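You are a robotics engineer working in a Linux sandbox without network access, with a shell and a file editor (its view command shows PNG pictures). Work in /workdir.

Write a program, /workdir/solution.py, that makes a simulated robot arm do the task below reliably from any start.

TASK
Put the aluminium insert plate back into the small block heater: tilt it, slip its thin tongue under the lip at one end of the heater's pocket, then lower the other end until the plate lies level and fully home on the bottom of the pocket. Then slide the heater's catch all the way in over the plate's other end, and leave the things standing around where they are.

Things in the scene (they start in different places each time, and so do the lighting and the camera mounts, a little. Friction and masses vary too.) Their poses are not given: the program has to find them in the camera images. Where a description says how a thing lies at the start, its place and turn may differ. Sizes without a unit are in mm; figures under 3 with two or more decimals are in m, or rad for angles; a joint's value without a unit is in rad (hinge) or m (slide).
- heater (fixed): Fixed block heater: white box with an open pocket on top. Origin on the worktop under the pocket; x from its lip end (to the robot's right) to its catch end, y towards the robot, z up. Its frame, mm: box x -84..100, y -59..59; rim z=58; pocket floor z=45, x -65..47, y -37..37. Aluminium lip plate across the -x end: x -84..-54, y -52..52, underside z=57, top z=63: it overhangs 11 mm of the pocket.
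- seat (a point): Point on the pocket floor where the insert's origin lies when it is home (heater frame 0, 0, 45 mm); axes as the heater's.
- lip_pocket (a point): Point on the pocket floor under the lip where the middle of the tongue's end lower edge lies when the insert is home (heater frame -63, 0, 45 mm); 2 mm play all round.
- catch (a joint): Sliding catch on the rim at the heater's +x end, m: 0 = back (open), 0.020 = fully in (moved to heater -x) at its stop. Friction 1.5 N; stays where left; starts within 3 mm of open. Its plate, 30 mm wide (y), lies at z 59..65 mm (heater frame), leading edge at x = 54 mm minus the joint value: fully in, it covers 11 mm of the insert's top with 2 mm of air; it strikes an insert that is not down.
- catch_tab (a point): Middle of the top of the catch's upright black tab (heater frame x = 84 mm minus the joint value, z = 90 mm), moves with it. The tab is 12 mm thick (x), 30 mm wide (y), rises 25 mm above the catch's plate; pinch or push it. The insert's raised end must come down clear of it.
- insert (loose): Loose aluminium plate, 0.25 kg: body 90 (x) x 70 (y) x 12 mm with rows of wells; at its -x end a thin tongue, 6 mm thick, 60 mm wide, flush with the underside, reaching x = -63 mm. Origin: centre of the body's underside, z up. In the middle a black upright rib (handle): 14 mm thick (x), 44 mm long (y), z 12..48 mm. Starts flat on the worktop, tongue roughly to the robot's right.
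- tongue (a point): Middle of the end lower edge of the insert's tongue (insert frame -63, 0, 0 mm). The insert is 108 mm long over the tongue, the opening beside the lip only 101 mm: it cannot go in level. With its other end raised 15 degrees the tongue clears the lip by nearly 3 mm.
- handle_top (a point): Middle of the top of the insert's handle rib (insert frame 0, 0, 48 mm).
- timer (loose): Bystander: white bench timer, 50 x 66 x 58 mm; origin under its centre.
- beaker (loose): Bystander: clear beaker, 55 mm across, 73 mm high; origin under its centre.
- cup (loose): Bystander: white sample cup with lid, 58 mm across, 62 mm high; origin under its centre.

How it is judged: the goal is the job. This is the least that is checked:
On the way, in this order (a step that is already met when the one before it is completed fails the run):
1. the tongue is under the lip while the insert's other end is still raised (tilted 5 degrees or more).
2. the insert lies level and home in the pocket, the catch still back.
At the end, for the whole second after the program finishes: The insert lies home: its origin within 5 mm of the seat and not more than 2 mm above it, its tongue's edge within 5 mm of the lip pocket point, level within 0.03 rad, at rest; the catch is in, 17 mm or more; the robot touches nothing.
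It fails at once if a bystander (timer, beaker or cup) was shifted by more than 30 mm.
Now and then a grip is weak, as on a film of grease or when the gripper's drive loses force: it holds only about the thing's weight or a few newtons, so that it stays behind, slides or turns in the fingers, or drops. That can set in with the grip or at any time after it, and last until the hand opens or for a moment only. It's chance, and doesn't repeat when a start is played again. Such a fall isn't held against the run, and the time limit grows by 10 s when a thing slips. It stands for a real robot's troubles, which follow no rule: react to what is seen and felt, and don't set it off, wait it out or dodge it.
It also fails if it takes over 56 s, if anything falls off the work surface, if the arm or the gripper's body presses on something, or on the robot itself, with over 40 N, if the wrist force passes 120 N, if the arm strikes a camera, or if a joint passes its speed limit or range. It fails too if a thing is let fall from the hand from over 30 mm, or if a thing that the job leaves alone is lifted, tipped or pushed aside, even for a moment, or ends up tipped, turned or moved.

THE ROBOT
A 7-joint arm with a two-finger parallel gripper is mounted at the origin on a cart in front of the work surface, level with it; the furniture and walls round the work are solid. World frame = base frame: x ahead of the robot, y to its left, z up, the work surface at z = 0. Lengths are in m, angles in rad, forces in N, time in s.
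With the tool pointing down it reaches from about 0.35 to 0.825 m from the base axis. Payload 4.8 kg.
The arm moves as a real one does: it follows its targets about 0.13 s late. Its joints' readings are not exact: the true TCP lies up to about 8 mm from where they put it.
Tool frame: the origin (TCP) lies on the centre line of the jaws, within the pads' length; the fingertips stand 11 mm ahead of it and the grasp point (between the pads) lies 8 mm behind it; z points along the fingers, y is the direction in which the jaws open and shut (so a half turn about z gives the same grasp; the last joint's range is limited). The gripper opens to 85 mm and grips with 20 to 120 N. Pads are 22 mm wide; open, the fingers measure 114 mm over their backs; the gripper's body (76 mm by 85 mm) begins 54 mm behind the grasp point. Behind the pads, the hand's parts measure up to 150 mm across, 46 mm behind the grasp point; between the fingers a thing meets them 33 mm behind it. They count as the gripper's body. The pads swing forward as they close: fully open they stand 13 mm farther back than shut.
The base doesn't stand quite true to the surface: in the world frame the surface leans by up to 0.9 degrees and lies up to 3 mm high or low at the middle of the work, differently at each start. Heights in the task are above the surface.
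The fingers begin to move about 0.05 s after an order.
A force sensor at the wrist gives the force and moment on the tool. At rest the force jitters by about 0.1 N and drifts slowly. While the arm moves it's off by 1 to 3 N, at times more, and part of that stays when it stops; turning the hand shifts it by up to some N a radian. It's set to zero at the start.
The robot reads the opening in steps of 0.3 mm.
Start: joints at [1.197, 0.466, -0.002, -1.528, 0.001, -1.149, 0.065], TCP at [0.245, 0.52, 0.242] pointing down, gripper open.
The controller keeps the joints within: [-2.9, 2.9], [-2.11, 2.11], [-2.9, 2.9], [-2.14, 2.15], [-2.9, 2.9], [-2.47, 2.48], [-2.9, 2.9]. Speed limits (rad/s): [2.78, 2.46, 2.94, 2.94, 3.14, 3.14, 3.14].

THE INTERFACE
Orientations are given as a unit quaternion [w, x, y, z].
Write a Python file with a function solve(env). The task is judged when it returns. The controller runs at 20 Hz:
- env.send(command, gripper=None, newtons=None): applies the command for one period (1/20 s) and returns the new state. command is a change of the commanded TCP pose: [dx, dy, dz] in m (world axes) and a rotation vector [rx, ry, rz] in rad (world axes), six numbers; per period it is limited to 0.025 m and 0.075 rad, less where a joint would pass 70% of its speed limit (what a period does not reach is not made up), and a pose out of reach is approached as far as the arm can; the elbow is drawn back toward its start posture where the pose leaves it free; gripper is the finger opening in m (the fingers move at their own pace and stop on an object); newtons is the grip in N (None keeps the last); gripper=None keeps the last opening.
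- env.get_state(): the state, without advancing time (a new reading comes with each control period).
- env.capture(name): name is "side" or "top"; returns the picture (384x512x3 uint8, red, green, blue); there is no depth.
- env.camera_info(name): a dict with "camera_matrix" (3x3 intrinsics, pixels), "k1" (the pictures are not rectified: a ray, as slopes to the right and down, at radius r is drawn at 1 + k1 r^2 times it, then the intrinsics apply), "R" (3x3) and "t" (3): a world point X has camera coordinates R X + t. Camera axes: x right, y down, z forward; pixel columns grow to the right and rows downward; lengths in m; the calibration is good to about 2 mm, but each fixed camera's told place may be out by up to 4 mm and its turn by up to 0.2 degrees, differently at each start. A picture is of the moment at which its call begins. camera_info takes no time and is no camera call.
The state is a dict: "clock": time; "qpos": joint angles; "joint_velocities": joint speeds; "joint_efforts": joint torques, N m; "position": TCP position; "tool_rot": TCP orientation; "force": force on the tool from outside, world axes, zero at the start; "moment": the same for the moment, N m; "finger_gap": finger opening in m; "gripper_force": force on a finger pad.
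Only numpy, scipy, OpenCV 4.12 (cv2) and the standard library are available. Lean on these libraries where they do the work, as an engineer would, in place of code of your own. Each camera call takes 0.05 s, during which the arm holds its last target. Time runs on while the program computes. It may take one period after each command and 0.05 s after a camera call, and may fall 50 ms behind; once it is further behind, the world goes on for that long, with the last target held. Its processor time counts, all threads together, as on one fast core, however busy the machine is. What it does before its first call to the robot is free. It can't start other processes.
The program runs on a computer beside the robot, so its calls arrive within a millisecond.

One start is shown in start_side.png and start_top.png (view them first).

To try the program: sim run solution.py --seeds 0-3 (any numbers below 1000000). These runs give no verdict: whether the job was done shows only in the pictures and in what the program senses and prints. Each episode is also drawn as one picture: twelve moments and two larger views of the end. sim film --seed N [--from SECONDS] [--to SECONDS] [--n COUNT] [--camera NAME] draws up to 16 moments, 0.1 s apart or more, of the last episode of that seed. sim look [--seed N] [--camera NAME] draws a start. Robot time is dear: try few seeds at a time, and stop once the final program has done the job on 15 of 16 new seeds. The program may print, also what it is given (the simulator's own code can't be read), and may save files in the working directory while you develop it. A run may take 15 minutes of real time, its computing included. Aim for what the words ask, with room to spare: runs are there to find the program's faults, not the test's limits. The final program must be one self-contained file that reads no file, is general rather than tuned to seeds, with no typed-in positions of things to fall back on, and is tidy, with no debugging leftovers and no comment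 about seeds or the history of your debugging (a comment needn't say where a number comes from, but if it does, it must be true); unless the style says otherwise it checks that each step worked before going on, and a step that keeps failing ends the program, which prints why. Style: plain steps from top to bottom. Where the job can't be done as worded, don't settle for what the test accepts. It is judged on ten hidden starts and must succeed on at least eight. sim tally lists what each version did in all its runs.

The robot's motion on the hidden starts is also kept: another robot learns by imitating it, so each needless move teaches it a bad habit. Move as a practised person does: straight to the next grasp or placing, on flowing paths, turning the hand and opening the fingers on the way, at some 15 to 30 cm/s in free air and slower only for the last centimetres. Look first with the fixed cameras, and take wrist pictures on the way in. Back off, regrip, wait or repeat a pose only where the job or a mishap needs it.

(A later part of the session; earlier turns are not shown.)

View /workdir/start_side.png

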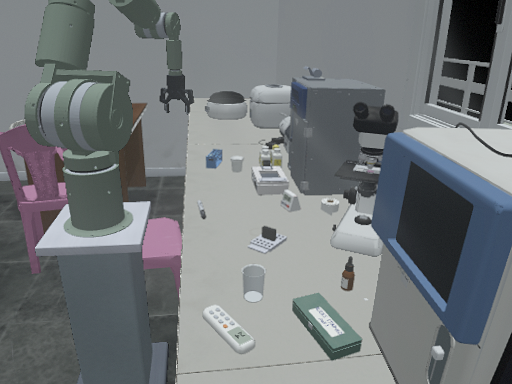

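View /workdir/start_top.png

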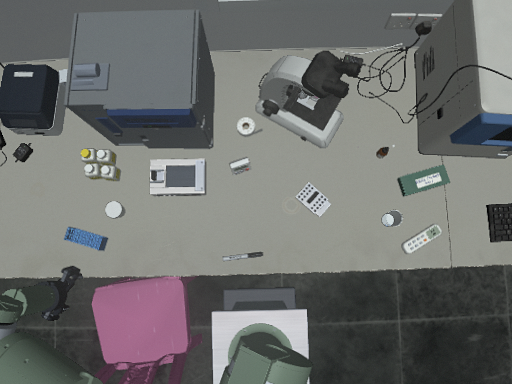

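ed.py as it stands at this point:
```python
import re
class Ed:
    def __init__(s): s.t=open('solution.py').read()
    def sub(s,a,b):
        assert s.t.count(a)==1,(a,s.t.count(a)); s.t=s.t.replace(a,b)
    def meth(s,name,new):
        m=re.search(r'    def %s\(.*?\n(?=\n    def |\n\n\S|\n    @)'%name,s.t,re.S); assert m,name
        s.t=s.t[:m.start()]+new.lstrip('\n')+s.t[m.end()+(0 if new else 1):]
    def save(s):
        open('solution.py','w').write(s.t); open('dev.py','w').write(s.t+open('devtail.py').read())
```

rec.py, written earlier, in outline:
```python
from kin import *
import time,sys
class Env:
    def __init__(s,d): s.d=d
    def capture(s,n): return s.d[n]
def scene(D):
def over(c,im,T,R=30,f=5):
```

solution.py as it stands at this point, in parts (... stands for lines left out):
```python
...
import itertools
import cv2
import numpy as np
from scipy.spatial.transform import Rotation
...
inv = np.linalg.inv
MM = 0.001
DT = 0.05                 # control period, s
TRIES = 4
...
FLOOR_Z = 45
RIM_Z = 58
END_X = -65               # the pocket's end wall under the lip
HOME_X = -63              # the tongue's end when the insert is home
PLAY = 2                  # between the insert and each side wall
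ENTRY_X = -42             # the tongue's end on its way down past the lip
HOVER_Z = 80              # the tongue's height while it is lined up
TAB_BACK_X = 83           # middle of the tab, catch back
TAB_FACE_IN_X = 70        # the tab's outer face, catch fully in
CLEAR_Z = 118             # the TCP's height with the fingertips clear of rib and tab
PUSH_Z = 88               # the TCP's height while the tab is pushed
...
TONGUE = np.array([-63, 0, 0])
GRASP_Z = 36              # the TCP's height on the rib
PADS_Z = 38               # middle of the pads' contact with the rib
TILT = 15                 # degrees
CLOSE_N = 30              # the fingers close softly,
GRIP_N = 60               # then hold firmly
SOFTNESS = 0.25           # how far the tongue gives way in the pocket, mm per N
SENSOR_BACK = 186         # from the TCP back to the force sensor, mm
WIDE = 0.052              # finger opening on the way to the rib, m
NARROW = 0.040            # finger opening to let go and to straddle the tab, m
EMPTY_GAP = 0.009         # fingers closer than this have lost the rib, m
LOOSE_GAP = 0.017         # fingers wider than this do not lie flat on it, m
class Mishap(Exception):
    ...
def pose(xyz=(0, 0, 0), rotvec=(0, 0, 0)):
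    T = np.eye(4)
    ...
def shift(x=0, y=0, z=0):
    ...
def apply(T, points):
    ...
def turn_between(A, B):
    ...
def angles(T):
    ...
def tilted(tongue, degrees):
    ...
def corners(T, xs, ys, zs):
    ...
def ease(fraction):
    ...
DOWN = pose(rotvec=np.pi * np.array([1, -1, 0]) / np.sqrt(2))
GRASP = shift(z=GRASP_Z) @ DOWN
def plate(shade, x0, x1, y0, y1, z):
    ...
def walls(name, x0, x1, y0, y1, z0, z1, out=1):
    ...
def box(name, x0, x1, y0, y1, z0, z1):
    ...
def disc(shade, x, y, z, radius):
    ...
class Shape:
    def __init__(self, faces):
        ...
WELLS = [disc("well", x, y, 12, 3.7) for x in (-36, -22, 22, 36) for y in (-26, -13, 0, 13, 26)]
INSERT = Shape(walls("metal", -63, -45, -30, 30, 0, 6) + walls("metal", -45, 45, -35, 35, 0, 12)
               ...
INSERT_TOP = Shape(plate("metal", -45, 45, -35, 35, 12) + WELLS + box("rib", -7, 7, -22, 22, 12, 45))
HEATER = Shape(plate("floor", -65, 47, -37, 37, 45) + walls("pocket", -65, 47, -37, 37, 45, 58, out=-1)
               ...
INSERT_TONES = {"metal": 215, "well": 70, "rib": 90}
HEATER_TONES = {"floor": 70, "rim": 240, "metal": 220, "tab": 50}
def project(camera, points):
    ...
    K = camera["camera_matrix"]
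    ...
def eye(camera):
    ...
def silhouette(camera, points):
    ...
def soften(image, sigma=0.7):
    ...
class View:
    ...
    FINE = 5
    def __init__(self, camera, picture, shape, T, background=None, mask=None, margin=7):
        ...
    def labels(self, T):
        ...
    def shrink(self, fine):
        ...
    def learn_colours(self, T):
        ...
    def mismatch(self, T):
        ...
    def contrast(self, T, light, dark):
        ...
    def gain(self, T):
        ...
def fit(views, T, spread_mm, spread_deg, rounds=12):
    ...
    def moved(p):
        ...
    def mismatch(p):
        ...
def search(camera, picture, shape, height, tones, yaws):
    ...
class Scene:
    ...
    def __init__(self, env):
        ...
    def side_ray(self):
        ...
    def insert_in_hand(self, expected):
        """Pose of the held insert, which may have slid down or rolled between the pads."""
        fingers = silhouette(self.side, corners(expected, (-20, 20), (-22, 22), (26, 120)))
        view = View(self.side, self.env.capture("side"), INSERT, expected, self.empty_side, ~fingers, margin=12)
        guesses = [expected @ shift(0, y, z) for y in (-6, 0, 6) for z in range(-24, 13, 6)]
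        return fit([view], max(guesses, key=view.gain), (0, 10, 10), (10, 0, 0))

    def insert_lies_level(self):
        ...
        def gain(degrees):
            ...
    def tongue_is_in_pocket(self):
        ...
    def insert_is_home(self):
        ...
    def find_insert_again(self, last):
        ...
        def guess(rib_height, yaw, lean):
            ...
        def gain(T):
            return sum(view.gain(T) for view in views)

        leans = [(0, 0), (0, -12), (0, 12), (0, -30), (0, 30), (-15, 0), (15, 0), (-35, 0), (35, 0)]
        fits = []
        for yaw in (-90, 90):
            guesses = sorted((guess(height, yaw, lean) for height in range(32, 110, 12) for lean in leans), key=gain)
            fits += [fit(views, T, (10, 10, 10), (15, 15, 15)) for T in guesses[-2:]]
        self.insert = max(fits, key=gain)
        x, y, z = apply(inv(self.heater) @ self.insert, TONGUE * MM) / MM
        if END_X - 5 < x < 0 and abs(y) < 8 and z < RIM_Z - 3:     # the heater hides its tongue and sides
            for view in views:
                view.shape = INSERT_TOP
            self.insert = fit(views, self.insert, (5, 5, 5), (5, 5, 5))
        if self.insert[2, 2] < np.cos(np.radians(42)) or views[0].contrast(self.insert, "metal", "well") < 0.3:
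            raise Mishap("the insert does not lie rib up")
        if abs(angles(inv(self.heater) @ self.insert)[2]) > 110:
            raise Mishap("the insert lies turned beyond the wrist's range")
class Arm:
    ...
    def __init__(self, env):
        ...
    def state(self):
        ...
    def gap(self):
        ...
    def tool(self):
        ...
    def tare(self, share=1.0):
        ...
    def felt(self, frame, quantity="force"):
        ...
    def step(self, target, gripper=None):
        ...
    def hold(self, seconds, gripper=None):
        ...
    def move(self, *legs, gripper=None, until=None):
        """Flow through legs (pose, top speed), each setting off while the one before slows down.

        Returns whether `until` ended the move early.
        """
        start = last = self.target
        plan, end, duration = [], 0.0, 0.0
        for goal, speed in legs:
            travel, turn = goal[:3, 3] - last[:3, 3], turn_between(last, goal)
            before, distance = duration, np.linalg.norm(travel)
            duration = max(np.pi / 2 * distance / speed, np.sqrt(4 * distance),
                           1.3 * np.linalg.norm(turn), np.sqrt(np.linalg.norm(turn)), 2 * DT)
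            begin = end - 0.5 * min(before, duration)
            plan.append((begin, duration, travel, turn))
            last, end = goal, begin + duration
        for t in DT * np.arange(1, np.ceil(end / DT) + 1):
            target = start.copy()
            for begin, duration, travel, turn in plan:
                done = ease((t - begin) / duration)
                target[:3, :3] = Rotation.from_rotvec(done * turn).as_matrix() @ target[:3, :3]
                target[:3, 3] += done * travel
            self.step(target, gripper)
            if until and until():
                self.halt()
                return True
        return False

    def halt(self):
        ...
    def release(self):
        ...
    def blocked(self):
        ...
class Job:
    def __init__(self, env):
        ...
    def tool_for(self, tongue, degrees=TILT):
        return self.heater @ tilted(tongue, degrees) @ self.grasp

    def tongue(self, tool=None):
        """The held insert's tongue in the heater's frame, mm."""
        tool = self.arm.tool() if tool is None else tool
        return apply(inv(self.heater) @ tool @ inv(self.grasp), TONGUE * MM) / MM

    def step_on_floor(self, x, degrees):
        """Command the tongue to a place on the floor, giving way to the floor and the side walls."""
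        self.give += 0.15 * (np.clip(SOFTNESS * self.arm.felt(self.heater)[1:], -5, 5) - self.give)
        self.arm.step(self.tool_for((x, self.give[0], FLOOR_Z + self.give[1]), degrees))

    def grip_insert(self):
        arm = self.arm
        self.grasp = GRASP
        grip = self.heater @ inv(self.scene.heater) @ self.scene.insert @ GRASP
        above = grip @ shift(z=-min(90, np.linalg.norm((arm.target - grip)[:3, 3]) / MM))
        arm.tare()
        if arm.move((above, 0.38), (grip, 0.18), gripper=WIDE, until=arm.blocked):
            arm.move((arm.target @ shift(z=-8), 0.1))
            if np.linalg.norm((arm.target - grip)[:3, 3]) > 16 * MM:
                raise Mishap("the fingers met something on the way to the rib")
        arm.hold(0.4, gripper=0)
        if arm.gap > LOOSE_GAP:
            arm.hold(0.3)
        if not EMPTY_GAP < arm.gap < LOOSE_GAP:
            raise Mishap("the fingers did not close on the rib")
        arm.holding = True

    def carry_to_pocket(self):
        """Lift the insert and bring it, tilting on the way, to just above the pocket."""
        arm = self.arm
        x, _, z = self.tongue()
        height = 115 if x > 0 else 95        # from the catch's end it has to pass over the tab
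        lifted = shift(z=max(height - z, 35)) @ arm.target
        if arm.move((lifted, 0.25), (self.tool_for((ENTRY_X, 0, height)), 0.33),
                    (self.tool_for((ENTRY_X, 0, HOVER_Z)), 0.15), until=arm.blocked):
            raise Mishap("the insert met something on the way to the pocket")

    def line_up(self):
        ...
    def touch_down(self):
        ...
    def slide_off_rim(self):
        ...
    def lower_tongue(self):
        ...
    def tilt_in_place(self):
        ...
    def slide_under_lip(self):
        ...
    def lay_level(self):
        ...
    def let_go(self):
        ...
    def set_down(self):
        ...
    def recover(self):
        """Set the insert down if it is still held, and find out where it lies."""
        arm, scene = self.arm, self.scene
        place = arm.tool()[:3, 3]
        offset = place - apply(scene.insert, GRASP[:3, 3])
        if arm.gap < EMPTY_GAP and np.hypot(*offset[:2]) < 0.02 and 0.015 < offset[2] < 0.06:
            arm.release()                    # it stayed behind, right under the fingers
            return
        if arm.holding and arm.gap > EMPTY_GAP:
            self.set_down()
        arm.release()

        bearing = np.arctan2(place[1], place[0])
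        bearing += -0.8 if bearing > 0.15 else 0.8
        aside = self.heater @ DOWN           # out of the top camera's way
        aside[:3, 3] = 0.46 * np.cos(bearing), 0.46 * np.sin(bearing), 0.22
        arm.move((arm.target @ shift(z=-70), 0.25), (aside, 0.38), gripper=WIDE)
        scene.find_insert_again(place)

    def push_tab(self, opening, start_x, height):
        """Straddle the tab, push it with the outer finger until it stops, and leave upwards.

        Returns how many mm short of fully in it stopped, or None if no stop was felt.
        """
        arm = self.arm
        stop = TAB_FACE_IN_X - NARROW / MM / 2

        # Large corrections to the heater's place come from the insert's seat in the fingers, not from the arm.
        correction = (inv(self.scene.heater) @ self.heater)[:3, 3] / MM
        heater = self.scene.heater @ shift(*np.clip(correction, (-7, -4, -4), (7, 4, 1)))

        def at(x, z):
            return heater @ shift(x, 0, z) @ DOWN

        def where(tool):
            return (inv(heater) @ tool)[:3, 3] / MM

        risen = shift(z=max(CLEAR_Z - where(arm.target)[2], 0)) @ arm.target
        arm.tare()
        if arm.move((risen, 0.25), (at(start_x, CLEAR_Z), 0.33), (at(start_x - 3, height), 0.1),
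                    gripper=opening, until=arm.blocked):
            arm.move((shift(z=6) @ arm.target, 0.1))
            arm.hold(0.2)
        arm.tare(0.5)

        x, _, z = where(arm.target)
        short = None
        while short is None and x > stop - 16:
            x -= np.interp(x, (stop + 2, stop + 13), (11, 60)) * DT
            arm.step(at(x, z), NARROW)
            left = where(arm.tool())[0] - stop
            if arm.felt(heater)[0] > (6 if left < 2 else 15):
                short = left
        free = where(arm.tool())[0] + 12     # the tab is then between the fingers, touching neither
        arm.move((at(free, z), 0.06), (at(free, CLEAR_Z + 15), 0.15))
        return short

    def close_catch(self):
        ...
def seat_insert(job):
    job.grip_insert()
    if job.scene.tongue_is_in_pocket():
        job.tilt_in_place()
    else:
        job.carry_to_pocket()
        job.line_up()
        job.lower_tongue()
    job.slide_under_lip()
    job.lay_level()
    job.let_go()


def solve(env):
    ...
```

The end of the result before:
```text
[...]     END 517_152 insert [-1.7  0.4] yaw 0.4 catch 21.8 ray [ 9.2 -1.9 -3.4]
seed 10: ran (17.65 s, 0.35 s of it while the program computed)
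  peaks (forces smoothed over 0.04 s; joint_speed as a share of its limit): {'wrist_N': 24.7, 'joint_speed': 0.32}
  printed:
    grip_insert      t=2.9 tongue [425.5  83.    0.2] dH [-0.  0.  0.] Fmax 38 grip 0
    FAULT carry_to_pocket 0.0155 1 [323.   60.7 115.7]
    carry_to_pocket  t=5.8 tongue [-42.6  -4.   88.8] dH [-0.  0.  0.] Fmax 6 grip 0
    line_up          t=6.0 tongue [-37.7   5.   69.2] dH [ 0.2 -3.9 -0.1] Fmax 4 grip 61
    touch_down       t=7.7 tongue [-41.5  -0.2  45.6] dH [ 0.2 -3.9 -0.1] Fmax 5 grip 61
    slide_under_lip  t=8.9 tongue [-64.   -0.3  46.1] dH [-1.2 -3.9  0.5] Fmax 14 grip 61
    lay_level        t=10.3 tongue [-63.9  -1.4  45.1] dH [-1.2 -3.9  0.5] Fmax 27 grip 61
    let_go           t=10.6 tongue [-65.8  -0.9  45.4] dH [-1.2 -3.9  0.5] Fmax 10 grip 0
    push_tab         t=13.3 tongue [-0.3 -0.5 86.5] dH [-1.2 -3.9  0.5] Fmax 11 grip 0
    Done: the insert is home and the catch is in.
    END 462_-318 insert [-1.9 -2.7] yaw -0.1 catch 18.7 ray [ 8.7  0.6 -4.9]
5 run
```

```bash
cd /workdir; python3 - <<'E'
from ed import *
e=Ed()
e.sub("0.015 < offset[2] < 0.06","0.01 < offset[2] < 0.09")
e.sub('''            self.insert = fit(views, self.insert, (5, 5, 5), (5, 5, 5))
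''','''            self.insert = fit(views, self.insert, (5, 5, 5), (5, 5, 5))
        elif self.insert[2, 3] < 20 * MM and np.hypot(*angles(self.insert)[:2]) < 8:     # flat on the worktop
            flat = pose((*self.insert[:2, 3], 0), (0, 0, np.radians(angles(self.insert)[2])))
            self.insert = fit(views[:1], flat, (10, 10, 0), (0, 0, 10))
''')
e.sub('''        grip = self.heater @ inv(self.scene.heater) @ self.scene.insert @ GRASP
''','''        grip = self.scene.insert @ GRASP
        if self.scene.insert[2, 3] > 30 * MM:                # on the heater, where the arm's error may be known
            grip = self.heater_for_empty_hand() @ inv(self.scene.heater) @ grip
''')
e.sub('''
        # Large corrections to the heater's place come from the insert's seat in the fingers, not from the arm.
        correction = (inv(self.scene.heater) @ self.heater)[:3, 3] / MM
        heater = self.scene.heater @ shift(*np.clip(correction, (-7, -4, -4), (7, 4, 1)))
''','''        heater = self.heater_for_empty_hand()
''')
e.sub('''    def step_on_floor(''','''    def heater_for_empty_hand(self):
        """The heater's pose without any large corrections, as those come from the insert's seat in the fingers."""
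        correction = (inv(self.scene.heater) @ self.heater)[:3, 3] / MM
        return self.scene.heater @ shift(*np.clip(correction, (-7, -4, -4), (7, 4, 1)))

    def step_on_floor(''')
e.save()
E
(cat dev.py fault.py; cat <<'E'
FAULTS={'391_-291':('carry_to_pocket',1,.0148,9),'432_-172':('carry_to_pocket',50,.01402,999),'475_-184':('carry_to_pocket',30,.01402,5)}
_mf=make_fault
def make_fault(job):
    if job.scene.heater[0,3]>.4: job.scene.insert=job.scene.insert@shift(y=-4 if job.scene.heater[0,3]<.45 else -10)
    return _mf(job)
E
) > e.py; sim run e.py --seeds 0,2,4 > log; grep -v drawn log | cut -c1-130; for k in $(grep END log | awk '{print $2}'); do cp data/r$k.pkl rec/d$k.pkl; done
cat > hv.py <<'E'
from rec import *
ims=[]
for f in sorted(glob.glob(sys.argv[1])):
    D=pickle.load(open(f,'rb')); s=scene(D)
    for p in [p for p in D['pics'] if p[0]=='line_up']:
        G=[l for l in D['log'] if l[2]['clock']<=p[3]['clock']+1e-6][-1][4]
        s.env=Env({'side':p[2]}); E=tool(p[3])@inv(G); t=time.process_time(); T=s.insert_in_hand(E); c=inv(E)@T
        ims.append(over(s.side,p[2],T,R=27,f=6)); print(f,c[:3,3]*1e3,angles(c)[0].round(1),round(time.process_time()-t,2))
sheet(ims,5)
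E
OMP_NUM_THREADS=1 python3 hv.py 'rec/d*'
```

View /workdir/pics/z.png

```text
seed 0: ran (32.37 s, 1.77 s of it while the program computed)
  peaks (forces smoothed over 0.04 s; joint_speed as a share of its limit): {'wrist_N': 30.86, 'joint_speed': 0.52}
  printed:
    grip_insert      t=2.8 tongue [433.4 -31.6  -0.7] dH [0. 0. 0.] Fmax 9 grip 0
    FAULT carry_to_pocket 0.01402 999 [-18.5   3.8 116.8]
    carry_to_pocket  t=5.6 tongue [-42.1  -5.   93.1] dH [0. 0. 0.] Fmax 11 grip 0
    line_up          t=7.2 tongue [-44.3 -24.7  58.2] dH [-2.3 15.3  1.1] Fmax 11 grip 0
    touch_down       t=11.0 tongue [-41.6  -0.2  21.7] dH [-2.3 15.3  1.1] Fmax 1 grip 0
    Mishap: the tongue did not find the pocket's floor.
    recover          t=17.4 tongue [277.2 101.3 143.1] dH [-2.3 15.3  1.1] Fmax 35 grip 0
    grip_insert      t=19.7 tongue [-30.3 -29.2  59.1] dH [-2.3 15.3  1.1] Fmax 5 grip 0
    carry_to_pocket  t=20.4 tongue [-47.4  -5.8  96.8] dH [-2.3 15.3  1.1] Fmax 8 grip 63
    line_up          t=20.6 tongue [-45.9  11.   82.1] dH [0.3 3.5 1.9] Fmax 3 grip 64
    touch_down       t=22.9 tongue [-41.9  -2.7  45.2] dH [0.3 3.5 1.9] Fmax 14 grip 64
    slide_under_lip  t=24.1 tongue [-64.    0.2  46.7] dH [-0.7  3.4  2. ] Fmax 16 grip 63
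    lay_level        t=25.5 tongue [-64.5  -2.   47.4] dH [-0.7  3.4  2. ] Fmax 18 grip 63
    let_go           t=25.8 tongue [-65.1  -0.2  46.2] dH [-0.7  3.4  2. ] Fmax 4 grip 0
    push_tab         t=28.6 tongue [ 0.4  1.7 91.5] dH [-0.7  3.4  2. ] Fmax 19 grip 0
    Done: the insert is home and the catch is in.
    END 432_-172 insert [-1.5 -2.6] yaw -0.1 catch 19.3 ray [ 8.9  1.6 -4.2]
seed 2: ran (20.93 s, 0.23 s of it while the program computed)
  peaks (forces smoothed over 0.04 s; joint_speed as a share of its limit): {'wrist_N': 25.88, 'joint_speed': 0.39}
  printed:
    grip_insert      t=3.4 tongue [518.9  44.1  -0.2] dH [0. 0. 0.] Fmax 5 grip 0
    FAULT carry_to_pocket 0.0148 9 [518.9  44.1  -0.2]
    carry_to_pocket  t=4.0 tongue [513.6  47.9  69.9] dH [0. 0. 0.] Fmax 4 grip 0
    Mishap: the insert slipped out of the fingers.
    recover          t=4.2 tongue [512.5  42.4 104.6] dH [0. 0. 0.] Fmax 4 grip 0
    grip_insert      t=5.5 tongue [518.8  43.8   0.1] dH [0. 0. 0.] Fmax 5 grip 0
    carry_to_pocket  t=8.8 tongue [-43.7  -3.3  87.6] dH [0. 0. 0.] Fmax 9 grip 65
    line_up          t=8.9 tongue [-37.3   1.8  82.6] dH [-3.2  0.4 -5.6] Fmax 7 grip 65
    touch_down       t=11.1 tongue [-41.5  -0.2  43.3] dH [-3.2  0.4 -5.6] Fmax 7 grip 65
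    slide_under_lip  t=12.2 tongue [-64.   0.  46.] dH [-0.5  1.  -7.3] Fmax 18 grip 65
    lay_level        t=13.6 tongue [-64.5   0.1  45.9] dH [-0.5  1.  -7.3] Fmax 31 grip 64
    let_go           t=13.9 tongue [-64.7  -0.4  46.5] dH [-0.5  1.  -7.3] Fmax 4 grip 0
    push_tab         t=16.8 tongue [-0.6 -0.4 97.4] dH [-0.5  1.  -7.3] Fmax 14 grip 0
    Done: the insert is home and the catch is in.
    END 391_-291 insert [-0.9 -1.4] yaw 0.7 catch 19.4 ray [ 8.6  1.6 -4.8]
seed 4: ran (24.12 s, 1.97 s of it while the program computed)
  peaks (forces smoothed over 0.04 s; joint_speed as a share of its limit): {'wrist_N': 17.66, 'joint_speed': 0.62}
  printed:
    grip_insert      t=2.9 tongue [408.1  73.   -0.1] dH [0. 0. 0.] Fmax 6 grip 0
    FAULT carry_to_pocket 0.01402 5 [228.7  44.7 116.7]
    carry_to_pocket  t=4.7 tongue [117.7  25.  117.1] dH [0. 0. 0.] Fmax 8 grip 0
    Mishap: the insert slipped out of the fingers.
    recover          t=8.8 tongue [392.4 271.5 184.7] dH [0. 0. 0.] Fmax 6 grip 0
    grip_insert      t=11.2 tongue [137.8  41.5   0.4] dH [0. 0. 0.] Fmax 4 grip 0
    carry_to_pocket  t=12.6 tongue [-46.   -0.9  93.8] dH [0. 0. 0.] Fmax 7 grip 65
    line_up          t=12.8 tongue [-43.    0.6  81.5] dH [-0.2  0.2 -0.4] Fmax 3 grip 65
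    touch_down       t=14.6 tongue [-41.6  -0.3  45.7] dH [-0.2  0.2 -0.4] Fmax 7 grip 65
    slide_under_lip  t=15.8 tongue [-64.   -0.1  46.1] dH [-1.2  0.   0.2] Fmax 15 grip 65
    lay_level        t=17.2 tongue [-64.9  -1.3  47.7] dH [-1.2  0.   0.2] Fmax 21 grip 64
    let_go           t=17.5 tongue [-65.3  -2.   47.1] dH [-1.2  0.   0.2] Fmax 6 grip 0
    push_tab         t=20.4 tongue [-0.6 -1.1 95.1] dH [-1.2  0.   0.2] Fmax 17 grip 0
    Done: the insert is home and the catch is in.
    END 475_-184 insert [-0.6 -2.4] yaw -0.2 catch 19.1 ray [ 8.8  0.9 -4.6]
3 run
rec/d391_-291.pkl [-0.  -1.4  9. ] -0.1 0.09
rec/d432_-172.pkl [  0.  -21.8 -29.5] -4.9 0.1
rec/d432_-172.pkl [ 0.  13.3 21.7] 12.5 0.1
rec/d432_-172.pkl [ -0.  -15.7 -11.4] 0.9 0.1
rec/d432_-172.pkl [ 0.  -3.3 -2.4] -1.1 0.09
rec/d475_-184.pkl [ 0.  -0.2  0.6] -0.1 0.06
```

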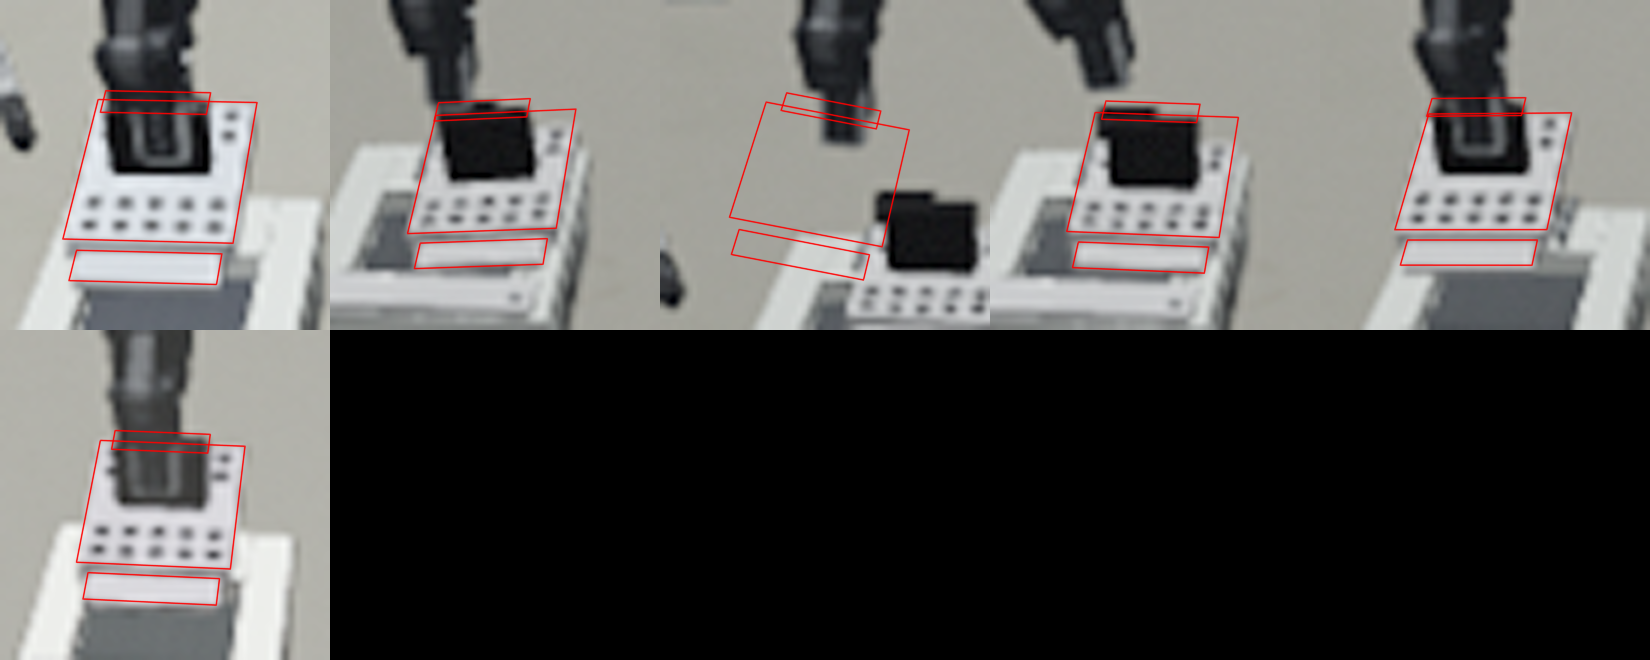

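```bash
cd /workdir; export OMP_NUM_THREADS=1; python3 - <<'E'
from ed import *
e=Ed()
e.sub('''        return fit([view], max(guesses, key=view.gain), (0, 10, 10), (10, 0, 0))
''','''        seen = fit([view], max(guesses, key=view.gain), (0, 10, 10), (10, 0, 0))
        if np.linalg.norm((seen - expected)[:3, 3]) > 30 * MM or view.contrast(seen, "metal", "well") < 0.2:
            raise Mishap("the insert is not seen between the fingers")
        return seen
''')
e.sub("1.3 * np.linalg.norm(turn), np.sqrt(np.linalg.norm(turn)), 2 * DT","1.3 * angle, np.sqrt(3 * angle), 2 * DT")
e.sub("before, distance = duration, np.linalg.norm(travel)","before, distance, angle = duration, np.linalg.norm(travel), np.linalg.norm(turn)")
e.sub("if arm.holding and arm.gap > EMPTY_GAP:",'if arm.holding and arm.gap > EMPTY_GAP and arm.state["gripper_force"] > 0.3:')
e.sub('''        scene.find_insert_again(place)
''','''        scene.find_insert_again(place)
        if np.linalg.norm((arm.tool() - arm.target)[:3, 3]) > 5 * MM:     # a speed limit cut a step short
            arm.target = arm.tool()
''')
e.save()
from rec import *
for f in glob.glob('rec/d*'):
    L=pickle.load(open(f,'rb'))['log']; V=np.abs([l[2]['joint_velocities'] for l in L])/[2.78,2.46,2.94,2.94,3.14,3.14,3.14]; i=V.max(1).argmax(); print(f,L[i][0],L[i][2]['clock'],V[i].round(2).tolist())
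c=[]
for f in glob.glob('data/r*'):
    D=pickle.load(open(f,'rb')); s=scene(D); p=[p for p in D['pics'] if p[0]=='line_up'][-1]
    s.env=Env({'side':p[2]}); E=tool(p[3])@inv(GRASP); T=s.insert_in_hand(E); c.append(round(float(View(s.side,p[2],INSERT,T,s.empty_side).contrast(T,'metal','well')),2))
print(sorted(c))
E
(cat dev.py; cat <<'E'
def make_fault(job):
    done=[]
    def f(s,g,n):
        if s.phase=='grip_insert' and g==0 and not done:
            done.append(1); job.grasp=shift(z=38)@pose(rotvec=(.17,0,0))@shift(z=-38)@job.grasp
        return g,n
    return f
E
) > e.py; sim run e.py --seeds 3,6 > log; grep -v drawn log | cut -c1-130
```

```bash
cd /workdir; sed -n '1,55p;/^class Scene/,$p' solution.py
```

```text
rec/d432_-172.pkl recover 15.0917 [0.42, 0.08, 0.01, 0.0, 0.2, 0.04, 0.52]
rec/d475_-184.pkl carry_to_pocket 12.0667 [0.44, 0.05, 0.1, 0.0, 0.13, 0.08, 0.62]
rec/d391_-291.pkl carry_to_pocket 7.3333 [0.31, 0.03, 0.01, 0.02, 0.07, 0.03, 0.39]
[0.46, 0.47, 0.49, 0.49, 0.49, 0.5, 0.51, 0.54, 0.54, 0.55, 0.55, 0.55, 0.57, 0.58, 0.59, 0.6, 0.61]
seed 3: ran (18.62 s, 0.23 s of it while the program computed)
  peaks (forces smoothed over 0.04 s; joint_speed as a share of its limit): {'wrist_N': 19.12, 'joint_speed': 0.3}
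  printed:
    grip_insert      t=4.2 tongue [-370.4  101.1    0.6] dH [0. 0. 0.] Fmax 5 grip 0
    carry_to_pocket  t=6.2 tongue [-42.6   0.   87.6] dH [0. 0. 0.] Fmax 7 grip 65
    line_up          t=7.3 tongue [-40.8  -1.5  81.3] dH [ 0.3 -1.2  1.5] Fmax 3 grip 65
    touch_down       t=9.2 tongue [-41.6  -0.3  44.5] dH [ 0.3 -1.2  1.5] Fmax 6 grip 65
    slide_under_lip  t=10.6 tongue [-64.   -1.6  44.7] dH [ 2.1 -1.5  1. ] Fmax 20 grip 66
    lay_level        t=12.0 tongue [-64.    1.6  45.5] dH [ 2.1 -1.5  1. ] Fmax 22 grip 65
    let_go           t=12.3 tongue [-64.6   1.   45.8] dH [ 2.1 -1.5  1. ] Fmax 9 grip 0
    push_tab         t=15.1 tongue [-1.8 -2.1 94.8] dH [ 2.1 -1.5  1. ] Fmax 19 grip 0
    Done: the insert is home and the catch is in.
    END 517_152 insert [-1.4  1.4] yaw 0.0 catch 21.9 ray [ 9.2 -1.9 -3.4]
seed 6: ran (17.2 s, 0.25 s of it while the program computed)
  peaks (forces smoothed over 0.04 s; joint_speed as a share of its limit): {'wrist_N': 16.02, 'joint_speed': 0.32}
  printed:
    grip_insert      t=3.1 tongue [295.9 -14.1   0.4] dH [0. 0. 0.] Fmax 8 grip 0
    carry_to_pocket  t=5.4 tongue [-41.7  -4.   90.1] dH [0. 0. 0.] Fmax 8 grip 64
    line_up          t=6.5 tongue [-41.6  -1.   82.5] dH [-0.1  1.4 -0.5] Fmax 6 grip 65
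    touch_down       t=8.1 tongue [-40.6  -0.5  47.2] dH [-0.1  1.4 -0.5] Fmax 4 grip 18
    slide_under_lip  t=9.2 tongue [-64.    1.8  44.6] dH [1.4 1.8 1.7] Fmax 17 grip 65
    lay_level        t=10.6 tongue [-64.1  -0.6  46.3] dH [1.4 1.8 1.7] Fmax 18 grip 65
    let_go           t=10.8 tongue [-64.7  -0.   45.2] dH [1.4 1.8 1.7] Fmax 2 grip 0
    push_tab         t=13.7 tongue [-0.4 -3.4 95.7] dH [1.4 1.8 1.7] Fmax 17 grip 0
    Done: the insert is home and the catch is in.
    END 489_-123 insert [-0.4 -0.1] yaw 0.9 catch 20.2 ray [ 9.  -0.8 -4.2]
2 run
```

```text
"""Put the insert plate into the block heater, tongue first, and slide the catch in.

The top camera finds the heater and the insert. The side camera lines the held
insert up with the pocket. Touch finds the pocket's floor and end wall, and the
catch's stop. Poses are 4x4 matrices in m; points on the parts are in mm.
"""
import itertools

import cv2
import numpy as np
from scipy.spatial.transform import Rotation

cv2.setNumThreads(1)
inv = np.linalg.inv

MM = 0.001
DT = 0.05                 # control period, s
TRIES = 4

# Heater frame, mm.
FLOOR_Z = 45
RIM_Z = 58
END_X = -65               # the pocket's end wall under the lip
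HOME_X = -63              # the tongue's end when the insert is home
PLAY = 2                  # between the insert and each side wall
ENTRY_X = -42             # the tongue's end on its way down past the lip
HOVER_Z = 80              # the tongue's height while it is lined up
TAB_BACK_X = 83           # middle of the tab, catch back
TAB_FACE_IN_X = 70        # the tab's outer face, catch fully in
CLEAR_Z = 118             # the TCP's height with the fingertips clear of rib and tab
PUSH_Z = 88               # the TCP's height while the tab is pushed

# Insert frame, mm.
TONGUE = np.array([-63, 0, 0])
GRASP_Z = 36              # the TCP's height on the rib
PADS_Z = 38               # middle of the pads' contact with the rib

TILT = 15                 # degrees
CLOSE_N = 30              # the fingers close softly,
GRIP_N = 60               # then hold firmly
SOFTNESS = 0.25           # how far the tongue gives way in the pocket, mm per N
SENSOR_BACK = 186         # from the TCP back to the force sensor, mm
WIDE = 0.052              # finger opening on the way to the rib, m
NARROW = 0.040            # finger opening to let go and to straddle the tab, m
EMPTY_GAP = 0.009         # fingers closer than this have lost the rib, m
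LOOSE_GAP = 0.017         # fingers wider than this do not lie flat on it, m


class Mishap(Exception):
    """A step did not work."""


# ---------------------------------------------------------------- poses

def pose(xyz=(0, 0, 0), rotvec=(0, 0, 0)):
class Scene:
    """What the cameras know: the heater's pose, and where they last saw the insert lie."""

    def __init__(self, env):
        self.env = env
        self.top, self.side = env.camera_info("top"), env.camera_info("side")
        above, beside = env.capture("top"), env.capture("side")

        heater, score = search(self.top, above, HEATER, 55 * MM, HEATER_TONES, np.radians(np.arange(34, 147, 8)))
        if score < 0.6:
            raise Mishap("the heater is not in the top picture")
        self.heater = fit([View(self.top, above, HEATER, heater)], heater, (10, 10, 0), (0, 0, 10))

        insert, score = search(self.top, above, INSERT, 12 * MM, INSERT_TONES, np.radians(np.arange(12, 169, 6)))
        if score < 0.45:
            raise Mishap("the insert is not in the top picture")
        self.insert = fit([View(self.top, above, INSERT, insert)], insert, (10, 10, 0), (0, 0, 10))

        # Move the side camera's told place so that both cameras agree on the pocket.
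        seen = fit([View(self.side, beside, HEATER, self.heater)], self.heater, (4, 4, 4), (0, 0, 0))
        rim = silhouette(self.side, corners(self.heater, (-70, 95), (-52, 52), [RIM_Z, 66]))
        seen = fit([View(self.side, beside, HEATER, seen, mask=rim)], seen, (0, 3, 3), (0, 0, 0))
        error, ray = (seen - self.heater)[:3, 3], self.side_ray()
        self.side = dict(self.side, t=self.side["t"] + self.side["R"] @ (error - ray * (ray @ error)))

        # The same pictures without the insert are the backgrounds for later looks.
        outline = corners(self.insert, (-75, 57), (-47, 47), (-10, 60))
        self.empty_top, self.empty_side = (
            cv2.inpaint(picture, silhouette(camera, outline).astype(np.uint8), 2, cv2.INPAINT_NS)
            for camera, picture in ((self.top, above), (self.side, beside)))

    def side_ray(self):
        """Direction from the side camera to the pocket, along which that camera cannot measure."""
        ray = apply(self.heater, (0, 0, RIM_Z * MM)) - eye(self.side)
        return ray / np.linalg.norm(ray)

    def insert_in_hand(self, expected):
        """Pose of the held insert, which may have slid down or rolled between the pads."""
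        fingers = silhouette(self.side, corners(expected, (-20, 20), (-22, 22), (26, 120)))
        view = View(self.side, self.env.capture("side"), INSERT, expected, self.empty_side, ~fingers, margin=12)
        guesses = [expected @ shift(0, y, z) for y in (-6, 0, 6) for z in range(-24, 13, 6)]
        seen = fit([view], max(guesses, key=view.gain), (0, 10, 10), (10, 0, 0))
        if np.linalg.norm((seen - expected)[:3, 3]) > 30 * MM or view.contrast(seen, "metal", "well") < 0.2:
            raise Mishap("the insert is not seen between the fingers")
        return seen

    def insert_lies_level(self):
        """Whether the insert just let go, seen past the open fingers, looks level rather than propped on the rim."""
        home = self.heater @ shift(z=FLOOR_Z)
        fingers = silhouette(self.side, corners(home, (-28, 28), (-20, 20), (22, 120)))
        view = View(self.side, self.env.capture("side"), INSERT_TOP, home, self.empty_side, ~fingers)

        def gain(degrees):
            return max(view.gain(self.heater @ tilted((HOME_X - 1, y, FLOOR_Z), degrees)) for y in (-2, 0, 2))

        return max((0, 7, 11, 15), key=gain) == 0

    def tongue_is_in_pocket(self):
        """Whether the insert was last seen lying square in the pocket with its tongue on the floor."""
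        relative = inv(self.heater) @ self.insert
        x, y, z = apply(relative, TONGUE * MM) / MM
        return END_X - 5 < x < ENTRY_X + 12 and abs(y) < 5 and z < FLOOR_Z + 6.5 and abs(angles(relative)[2]) < 8

    def insert_is_home(self):
        relative = inv(self.heater) @ self.insert
        return self.tongue_is_in_pocket() and abs(relative[0, 3]) < 4 * MM and abs(angles(relative)[1]) < 4

    def find_insert_again(self, last):
        """Find the insert near the point where it was last, on the worktop or on the heater, maybe leaning."""
        above, beside = self.env.capture("top"), self.env.capture("side")

        # Its rib is the small dark blob around which the top picture has changed most.
        grey = cv2.cvtColor(above, cv2.COLOR_RGB2GRAY)
        dark = (grey < 0.6 * np.percentile(grey, 75)).astype(np.uint8)
        dark = cv2.morphologyEx(dark, cv2.MORPH_OPEN, np.ones((3, 3), np.uint8))
        changed = (cv2.absdiff(above, self.empty_top).max(2) > 20) & (grey > np.percentile(grey, 60))
        changed = cv2.blur(changed.astype(np.float32), (23, 23))
        blobs = [blob for blob in cv2.findContours(dark, cv2.RETR_LIST, cv2.CHAIN_APPROX_NONE)[0]
                 if 15 < -cv2.contourArea(blob, oriented=True) < 200
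                 and np.linalg.norm(blob.mean((0, 1)) - project(self.top, last)) < 60]
        if not blobs:
            raise Mishap("the insert is not to be seen")
        blob = max(blobs, key=lambda blob: changed[blob[:, 0, 1], blob[:, 0, 0]].mean())
        du, dv, u, v = cv2.fitLine(blob, cv2.DIST_L2, 0, 0.01, 0.01).ravel()
        slopes = cv2.undistortPoints(np.array([[u, v]]), self.top["camera_matrix"], np.r_[self.top["k1"], 0, 0, 0])
        ray, along = np.r_[slopes.ravel(), 1] @ self.top["R"], np.r_[du, dv, 0] @ self.top["R"]

        def guess(rib_height, yaw, lean):
            rib = eye(self.top) + ray * (rib_height * MM - eye(self.top)[2]) / ray[2]
            return (pose(rib, (0, 0, np.arctan2(along[1], along[0]) + np.radians(yaw)))
                    @ pose(rotvec=np.radians([*lean, 0])) @ shift(z=-32))

        views = [View(self.top, above, INSERT, guess(65, 90, (0, 0)), self.empty_top, margin=14),
                 View(self.side, beside, INSERT, guess(65, 90, (0, 0)), self.empty_side, margin=22)]

        def gain(T):
            return sum(view.gain(T) for view in views)

        leans = [(0, 0), (0, -12), (0, 12), (0, -30), (0, 30), (-15, 0), (15, 0), (-35, 0), (35, 0)]
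        fits = []
        for yaw in (-90, 90):
            guesses = sorted((guess(height, yaw, lean) for height in range(32, 110, 12) for lean in leans), key=gain)
            fits += [fit(views, T, (10, 10, 10), (15, 15, 15)) for T in guesses[-2:]]
        self.insert = max(fits, key=gain)
        x, y, z = apply(inv(self.heater) @ self.insert, TONGUE * MM) / MM
        if END_X - 5 < x < 0 and abs(y) < 8 and z < RIM_Z - 3:     # the heater hides its tongue and sides
            for view in views:
                view.shape = INSERT_TOP
            self.insert = fit(views, self.insert, (5, 5, 5), (5, 5, 5))
        elif self.insert[2, 3] < 20 * MM and np.hypot(*angles(self.insert)[:2]) < 8:     # flat on the worktop
            flat = pose((*self.insert[:2, 3], 0), (0, 0, np.radians(angles(self.insert)[2])))
            self.insert = fit(views[:1], flat, (10, 10, 0), (0, 0, 10))
        if self.insert[2, 2] < np.cos(np.radians(42)) or views[0].contrast(self.insert, "metal", "well") < 0.3:
            raise Mishap("the insert does not lie rib up")
        if abs(angles(inv(self.heater) @ self.insert)[2]) > 110:
            raise Mishap("the insert lies turned beyond the wrist's range")


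# ---------------------------------------------------------------- motion

class Arm:
    """Keeps the commanded tool pose and the latest readings."""

    def __init__(self, env):
        self.env = env
        self.target = self.tool()
        self.holding = False
        self.zero = {"force": np.zeros(3), "moment": np.zeros(3)}

    @property
    def state(self):
        return self.env.get_state()

    @property
    def gap(self):
        return self.state["finger_gap"]

    def tool(self):
        state = self.state
        return pose(state["position"], Rotation.from_quat(state["tool_rot"], scalar_first=True).as_rotvec())

    def tare(self, share=1.0):
        """Move the zero of force and moment this share of the way to the present reading."""
        self.zero = {name: zero + share * (self.state[name] - zero) for name, zero in self.zero.items()}

    def felt(self, frame, quantity="force"):
        """Force or moment since the last tare, in the axes of a frame."""
        return (self.state[quantity] - self.zero[quantity]) @ frame[:3, :3]

    def step(self, target, gripper=None):
        command = np.r_[target[:3, 3] - self.target[:3, 3], turn_between(self.target, target)]
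        self.env.send(command, gripper, GRIP_N if self.holding else CLOSE_N)
        self.target = target
        if self.holding and self.gap < EMPTY_GAP:
            raise Mishap("the insert slipped out of the fingers")
        if self.holding and self.gap > LOOSE_GAP:
            raise Mishap("the grip gave way")

    def hold(self, seconds, gripper=None):
        for _ in range(round(seconds / DT)):
            self.step(self.target, gripper)

    def move(self, *legs, gripper=None, until=None):
        """Flow through legs (pose, top speed), each setting off while the one before slows down.

        Returns whether `until` ended the move early.
        """
        start = last = self.target
        plan, end, duration = [], 0.0, 0.0
        for goal, speed in legs:
            travel, turn = goal[:3, 3] - last[:3, 3], turn_between(last, goal)
            before, distance, angle = duration, np.linalg.norm(travel), np.linalg.norm(turn)
            duration = max(np.pi / 2 * distance / speed, np.sqrt(4 * distance),
                           1.3 * angle, np.sqrt(3 * angle), 2 * DT)
            begin = end - 0.5 * min(before, duration)
            plan.append((begin, duration, travel, turn))
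            last, end = goal, begin + duration
        for t in DT * np.arange(1, np.ceil(end / DT) + 1):
            target = start.copy()
            for begin, duration, travel, turn in plan:
                done = ease((t - begin) / duration)
                target[:3, :3] = Rotation.from_rotvec(done * turn).as_matrix() @ target[:3, :3]
                target[:3, 3] += done * travel
            self.step(target, gripper)
            if until and until():
                self.halt()
                return True
        return False

    def halt(self):
        """Take back the lead that the target has over the arm."""
        self.step(pose(np.clip((self.tool() - self.target)[:3, 3], -0.014, 0.014)) @ self.target)

    def release(self):
        self.holding = False
        self.hold(0.2, gripper=NARROW)

    def blocked(self):
        """Whether something pushes the tool up or holds it down."""
        return abs(self.felt(np.eye(4))[2]) > 14


# ---------------------------------------------------------------- the steps

class Job:
    def __init__(self, env):
        self.arm = Arm(env)
        self.scene = Scene(env)
        self.heater = self.scene.heater      # as the arm's readings place it; corrected by sight and touch
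        self.grasp = GRASP                   # the tool in the insert's frame
        self.give = np.zeros(2)              # how far the tongue has given way in y and z, mm

    def tool_for(self, tongue, degrees=TILT):
        return self.heater @ tilted(tongue, degrees) @ self.grasp

    def tongue(self, tool=None):
        """The held insert's tongue in the heater's frame, mm."""
        tool = self.arm.tool() if tool is None else tool
        return apply(inv(self.heater) @ tool @ inv(self.grasp), TONGUE * MM) / MM

    def heater_for_empty_hand(self):
        """The heater's pose without any large corrections, as those come from the insert's seat in the fingers."""
        correction = (inv(self.scene.heater) @ self.heater)[:3, 3] / MM
        return self.scene.heater @ shift(*np.clip(correction, (-7, -4, -4), (7, 4, 1)))

    def step_on_floor(self, x, degrees):
        """Command the tongue to a place on the floor, giving way to the floor and the side walls."""
        self.give += 0.15 * (np.clip(SOFTNESS * self.arm.felt(self.heater)[1:], -5, 5) - self.give)
        self.arm.step(self.tool_for((x, self.give[0], FLOOR_Z + self.give[1]), degrees))

    def grip_insert(self):
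        arm = self.arm
        self.grasp = GRASP
        grip = self.scene.insert @ GRASP
        if self.scene.insert[2, 3] > 30 * MM:                # on the heater, where the arm's error may be known
            grip = self.heater_for_empty_hand() @ inv(self.scene.heater) @ grip
        above = grip @ shift(z=-min(90, np.linalg.norm((arm.target - grip)[:3, 3]) / MM))
        arm.tare()
        if arm.move((above, 0.38), (grip, 0.18), gripper=WIDE, until=arm.blocked):
            arm.move((arm.target @ shift(z=-8), 0.1))
            if np.linalg.norm((arm.target - grip)[:3, 3]) > 16 * MM:
                raise Mishap("the fingers met something on the way to the rib")
        arm.hold(0.4, gripper=0)
        if arm.gap > LOOSE_GAP:
            arm.hold(0.3)
        if not EMPTY_GAP < arm.gap < LOOSE_GAP:
            raise Mishap("the fingers did not close on the rib")
        arm.holding = True

    def carry_to_pocket(self):
        """Lift the insert and bring it, tilting on the way, to just above the pocket."""
        arm = self.arm
        x, _, z = self.tongue()
        height = 115 if x > 0 else 95        # from the catch's end it has to pass over the tab
        lifted = shift(z=max(height - z, 35)) @ arm.target
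        if arm.move((lifted, 0.25), (self.tool_for((ENTRY_X, 0, height)), 0.33),
                    (self.tool_for((ENTRY_X, 0, HOVER_Z)), 0.15), until=arm.blocked):
            raise Mishap("the insert met something on the way to the pocket")

    def line_up(self):
        """Measure the held insert against the pocket; set it straight if it has turned in the fingers."""
        arm, scene = self.arm, self.scene
        for _ in range(3):
            arm.hold(0.1)
            expected = arm.tool() @ inv(self.grasp)
            seen = scene.insert_in_hand(expected)
            change = inv(expected) @ seen
            roll, drop = angles(change)[0], change[2, 3] / MM
            turned = abs(roll) > 3
            slip = shift(z=drop if drop < -5 else 0)
            if turned:
                slip = shift(z=PADS_Z) @ pose(rotvec=(np.radians(roll), 0, 0)) @ shift(z=-PADS_Z) @ slip
            self.grasp = inv(slip) @ self.grasp
            error, ray = (seen - expected @ slip)[:3, 3], scene.side_ray()
            self.heater = pose(ray * (ray @ error) - error) @ scene.heater
            if not turned:
                return
            arm.move((self.tool_for((ENTRY_X, 0, HOVER_Z)), 0.1))
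        raise Mishap("the insert keeps turning in the fingers")

    def touch_down(self):
        """Lower the tongue along the pocket's centre line until it touches; returns where."""
        arm = self.arm
        goal = self.tongue(arm.target)
        for tick in itertools.count(1):
            goal[:2] += np.clip(0.3 * ((ENTRY_X, 0) - goal[:2]), -0.8, 0.8)
            speed = min(15 * tick, np.interp(goal[2], (FLOOR_Z + 2, RIM_Z - 3, RIM_Z + 10), (9, 14, 50)))
            _, y, z = self.tongue()
            if RIM_Z - 5 < z < RIM_Z + 3 and abs(y) > 1:     # the arm is still off line at the rim
                speed = 6
            goal[2] -= speed * DT
            arm.step(self.tool_for(goal))
            push = arm.felt(self.heater)
            if push[2] > (8 if z > RIM_Z else 3.5 + 0.3 * abs(push[1])):
                return self.tongue()
            if z > RIM_Z and push[2] < 3:
                arm.tare(0.25)
            if goal[2] < FLOOR_Z - 25:
                raise Mishap("the tongue did not find the pocket's floor")

    def slide_off_rim(self):
        """A corner of the body rests on the rim: move away from that side until it comes free.

        Returns whether the opposite wall was felt, which proves that the body is between the walls.
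        """
        arm = self.arm
        x, start, z = self.tongue()
        lever = apply(inv(self.heater) @ arm.tool(), (0, 0, -SENSOR_BACK * MM)) - self.tongue() * MM
        moment = arm.felt(self.heater, "moment") + np.cross(lever, arm.felt(self.heater))
        away = -np.sign(moment[0])
        for distance in np.arange(1, 14, 8 * DT):
            arm.step(self.tool_for((x, start + away * distance, z - 0.5)))
            _, sideways, up = arm.felt(self.heater)
            y = self.tongue()[1]
            if -away * sideways > 4 + 0.4 * up:              # the opposite wall
                self.heater = self.heater @ shift(y=y - away * (PLAY + 0.5))
                return True
            if up < 1.5 and away * (y - start) > 0.5:
                self.heater = self.heater @ shift(y=y + away * PLAY / 2)
                return False
        raise Mishap("the insert does not come off the rim")

    def lower_tongue(self):
        """Bring the tongue down to the pocket's floor."""
        self.arm.tare()
        for _ in range(TRIES):
            z = self.touch_down()[2]
            if z > RIM_Z + 2:
                raise Mishap("the tongue came down outside the pocket")
            if z < FLOOR_Z + 4:
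                break
            if self.slide_off_rim():
                z = self.touch_down()[2]
                break
        else:
            raise Mishap("the insert keeps landing on the rim")

        # A small error in height lies along the side camera's line of sight; the rest is slip in the fingers.
        error, ray = np.clip(z - FLOOR_Z, -3, 3), self.scene.side_ray()
        self.heater = shift(*ray * error / ray[2]) @ self.heater
        self.grasp = shift(z=z - FLOOR_Z - error) @ self.grasp

    def tilt_in_place(self):
        """Raise the other end of an insert gripped again with its tongue already on the pocket's floor."""
        arm = self.arm
        seen = apply(inv(self.scene.heater) @ self.scene.insert, TONGUE * MM) / MM
        self.heater = self.heater @ shift(*self.tongue() - (seen[0], seen[1], FLOOR_Z))
        arm.move((self.tool_for((seen[0], 0, FLOOR_Z + 0.5)), 0.02))

    def slide_under_lip(self):
        """Slide the tongue along the floor until it meets the end wall."""
        arm = self.arm
        x = self.tongue(arm.target)[0]
        self.give = np.clip(SOFTNESS * arm.felt(self.heater)[1:], -3, 3)
        while x > END_X - 20:
            x -= np.interp(x, (HOME_X + 3, HOME_X + 12), (14, 30)) * DT
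            self.step_on_floor(x, TILT)
            force = arm.felt(self.heater)
            if force[0] > min(3.5 + 0.35 * np.abs(force[1:]).sum(), 20):     # more than friction explains
                reached = self.tongue()[0]
                if reached > END_X + 11:
                    raise Mishap("the tongue stuck before it was under the lip")
                self.heater = self.heater @ shift(x=reached - END_X - 1)  # tilted, its upper edge leads
                return
        raise Mishap("the tongue did not find the end of the pocket")

    def lay_level(self):
        """Swing the raised end down, with the tongue kept on the floor and against the end wall.

        The plate settles the last degree by itself: pressed flat on the floor it would jar the wrist.
        """
        arm = self.arm
        for done in ease(np.linspace(0, 1, 29)[1:]):
            self.step_on_floor(END_X, TILT - (TILT - 1) * done)
            if np.linalg.norm(arm.felt(self.heater)) > 50:
                arm.halt()
                if done < 0.9:
                    raise Mishap("the insert jammed on its way down")
                return

    def let_go(self):
        self.arm.hold(DT)
        self.arm.release()
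        if not self.scene.insert_lies_level():
            raise Mishap("the insert does not lie level in the pocket")

    def set_down(self):
        """Lower the held insert until something carries it, unless its tongue is on the pocket's floor already."""
        arm = self.arm
        arm.holding = False
        arm.halt()
        if np.all(np.abs(self.tongue() - (HOME_X, 0, FLOOR_Z)) < (30, 10, 6)):
            return
        arm.hold(0.3)
        while abs(arm.felt(self.heater)[2]) < 6 and arm.gap > EMPTY_GAP and arm.target[2, 3] > GRASP_Z * MM:
            arm.step(shift(z=-18 * DT) @ arm.target)
        arm.halt()

    def recover(self):
        """Set the insert down if it is still held, and find out where it lies."""
        arm, scene = self.arm, self.scene
        place = arm.tool()[:3, 3]
        offset = place - apply(scene.insert, GRASP[:3, 3])
        if arm.gap < EMPTY_GAP and np.hypot(*offset[:2]) < 0.02 and 0.01 < offset[2] < 0.09:
            arm.release()                    # it stayed behind, right under the fingers
            return
        if arm.holding and arm.gap > EMPTY_GAP and arm.state["gripper_force"] > 0.3:
            self.set_down()
        arm.release()

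        bearing = np.arctan2(place[1], place[0])
        bearing += -0.8 if bearing > 0.15 else 0.8
        aside = self.heater @ DOWN           # out of the top camera's way
        aside[:3, 3] = 0.46 * np.cos(bearing), 0.46 * np.sin(bearing), 0.22
        arm.move((arm.target @ shift(z=-70), 0.25), (aside, 0.38), gripper=WIDE)
        scene.find_insert_again(place)
        if np.linalg.norm((arm.tool() - arm.target)[:3, 3]) > 5 * MM:     # a speed limit cut a step short
            arm.target = arm.tool()

    def push_tab(self, opening, start_x, height):
        """Straddle the tab, push it with the outer finger until it stops, and leave upwards.

        Returns how many mm short of fully in it stopped, or None if no stop was felt.
        """
        arm = self.arm
        stop = TAB_FACE_IN_X - NARROW / MM / 2
        heater = self.heater_for_empty_hand()

        def at(x, z):
            return heater @ shift(x, 0, z) @ DOWN

        def where(tool):
            return (inv(heater) @ tool)[:3, 3] / MM

        risen = shift(z=max(CLEAR_Z - where(arm.target)[2], 0)) @ arm.target
        arm.tare()
        if arm.move((risen, 0.25), (at(start_x, CLEAR_Z), 0.33), (at(start_x - 3, height), 0.1),
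                    gripper=opening, until=arm.blocked):
            arm.move((shift(z=6) @ arm.target, 0.1))
            arm.hold(0.2)
        arm.tare(0.5)

        x, _, z = where(arm.target)
        short = None
        while short is None and x > stop - 16:
            x -= np.interp(x, (stop + 2, stop + 13), (11, 60)) * DT
            arm.step(at(x, z), NARROW)
            left = where(arm.tool())[0] - stop
            if arm.felt(heater)[0] > (6 if left < 2 else 15):
                short = left
        free = where(arm.tool())[0] + 12     # the tab is then between the fingers, touching neither
        arm.move((at(free, z), 0.06), (at(free, CLEAR_Z + 15), 0.15))
        return short

    def close_catch(self):
        short = self.push_tab(NARROW, TAB_BACK_X, PUSH_Z)
        if short is None:                    # missed: open wide enough for the tab's whole travel, and reach lower
            short = self.push_tab(WIDE, TAB_BACK_X - 6, PUSH_Z - 5)
        if short is None:
            raise Mishap("the catch's stop was not felt")
        if short > 5:
            raise Mishap(f"the catch stuck {short:.0f} mm short")


def seat_insert(job):
    job.grip_insert()
    if job.scene.tongue_is_in_pocket():
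        job.tilt_in_place()
    else:
        job.carry_to_pocket()
        job.line_up()
        job.lower_tongue()
    job.slide_under_lip()
    job.lay_level()
    job.let_go()


def solve(env):
    try:
        job = Job(env)
        for _ in range(TRIES):
            try:
                seat_insert(job)
                break
            except Mishap as mishap:
                print(f"Mishap: {mishap}.")
                job.recover()
                if job.scene.insert_is_home():
                    break
        else:
            raise Mishap(f"the insert is not home after {TRIES} tries")
        job.close_catch()
        print("Done: the insert is home and the catch is in.")
    except Mishap as mishap:
        print(f"Stopped: {mishap}.")
```

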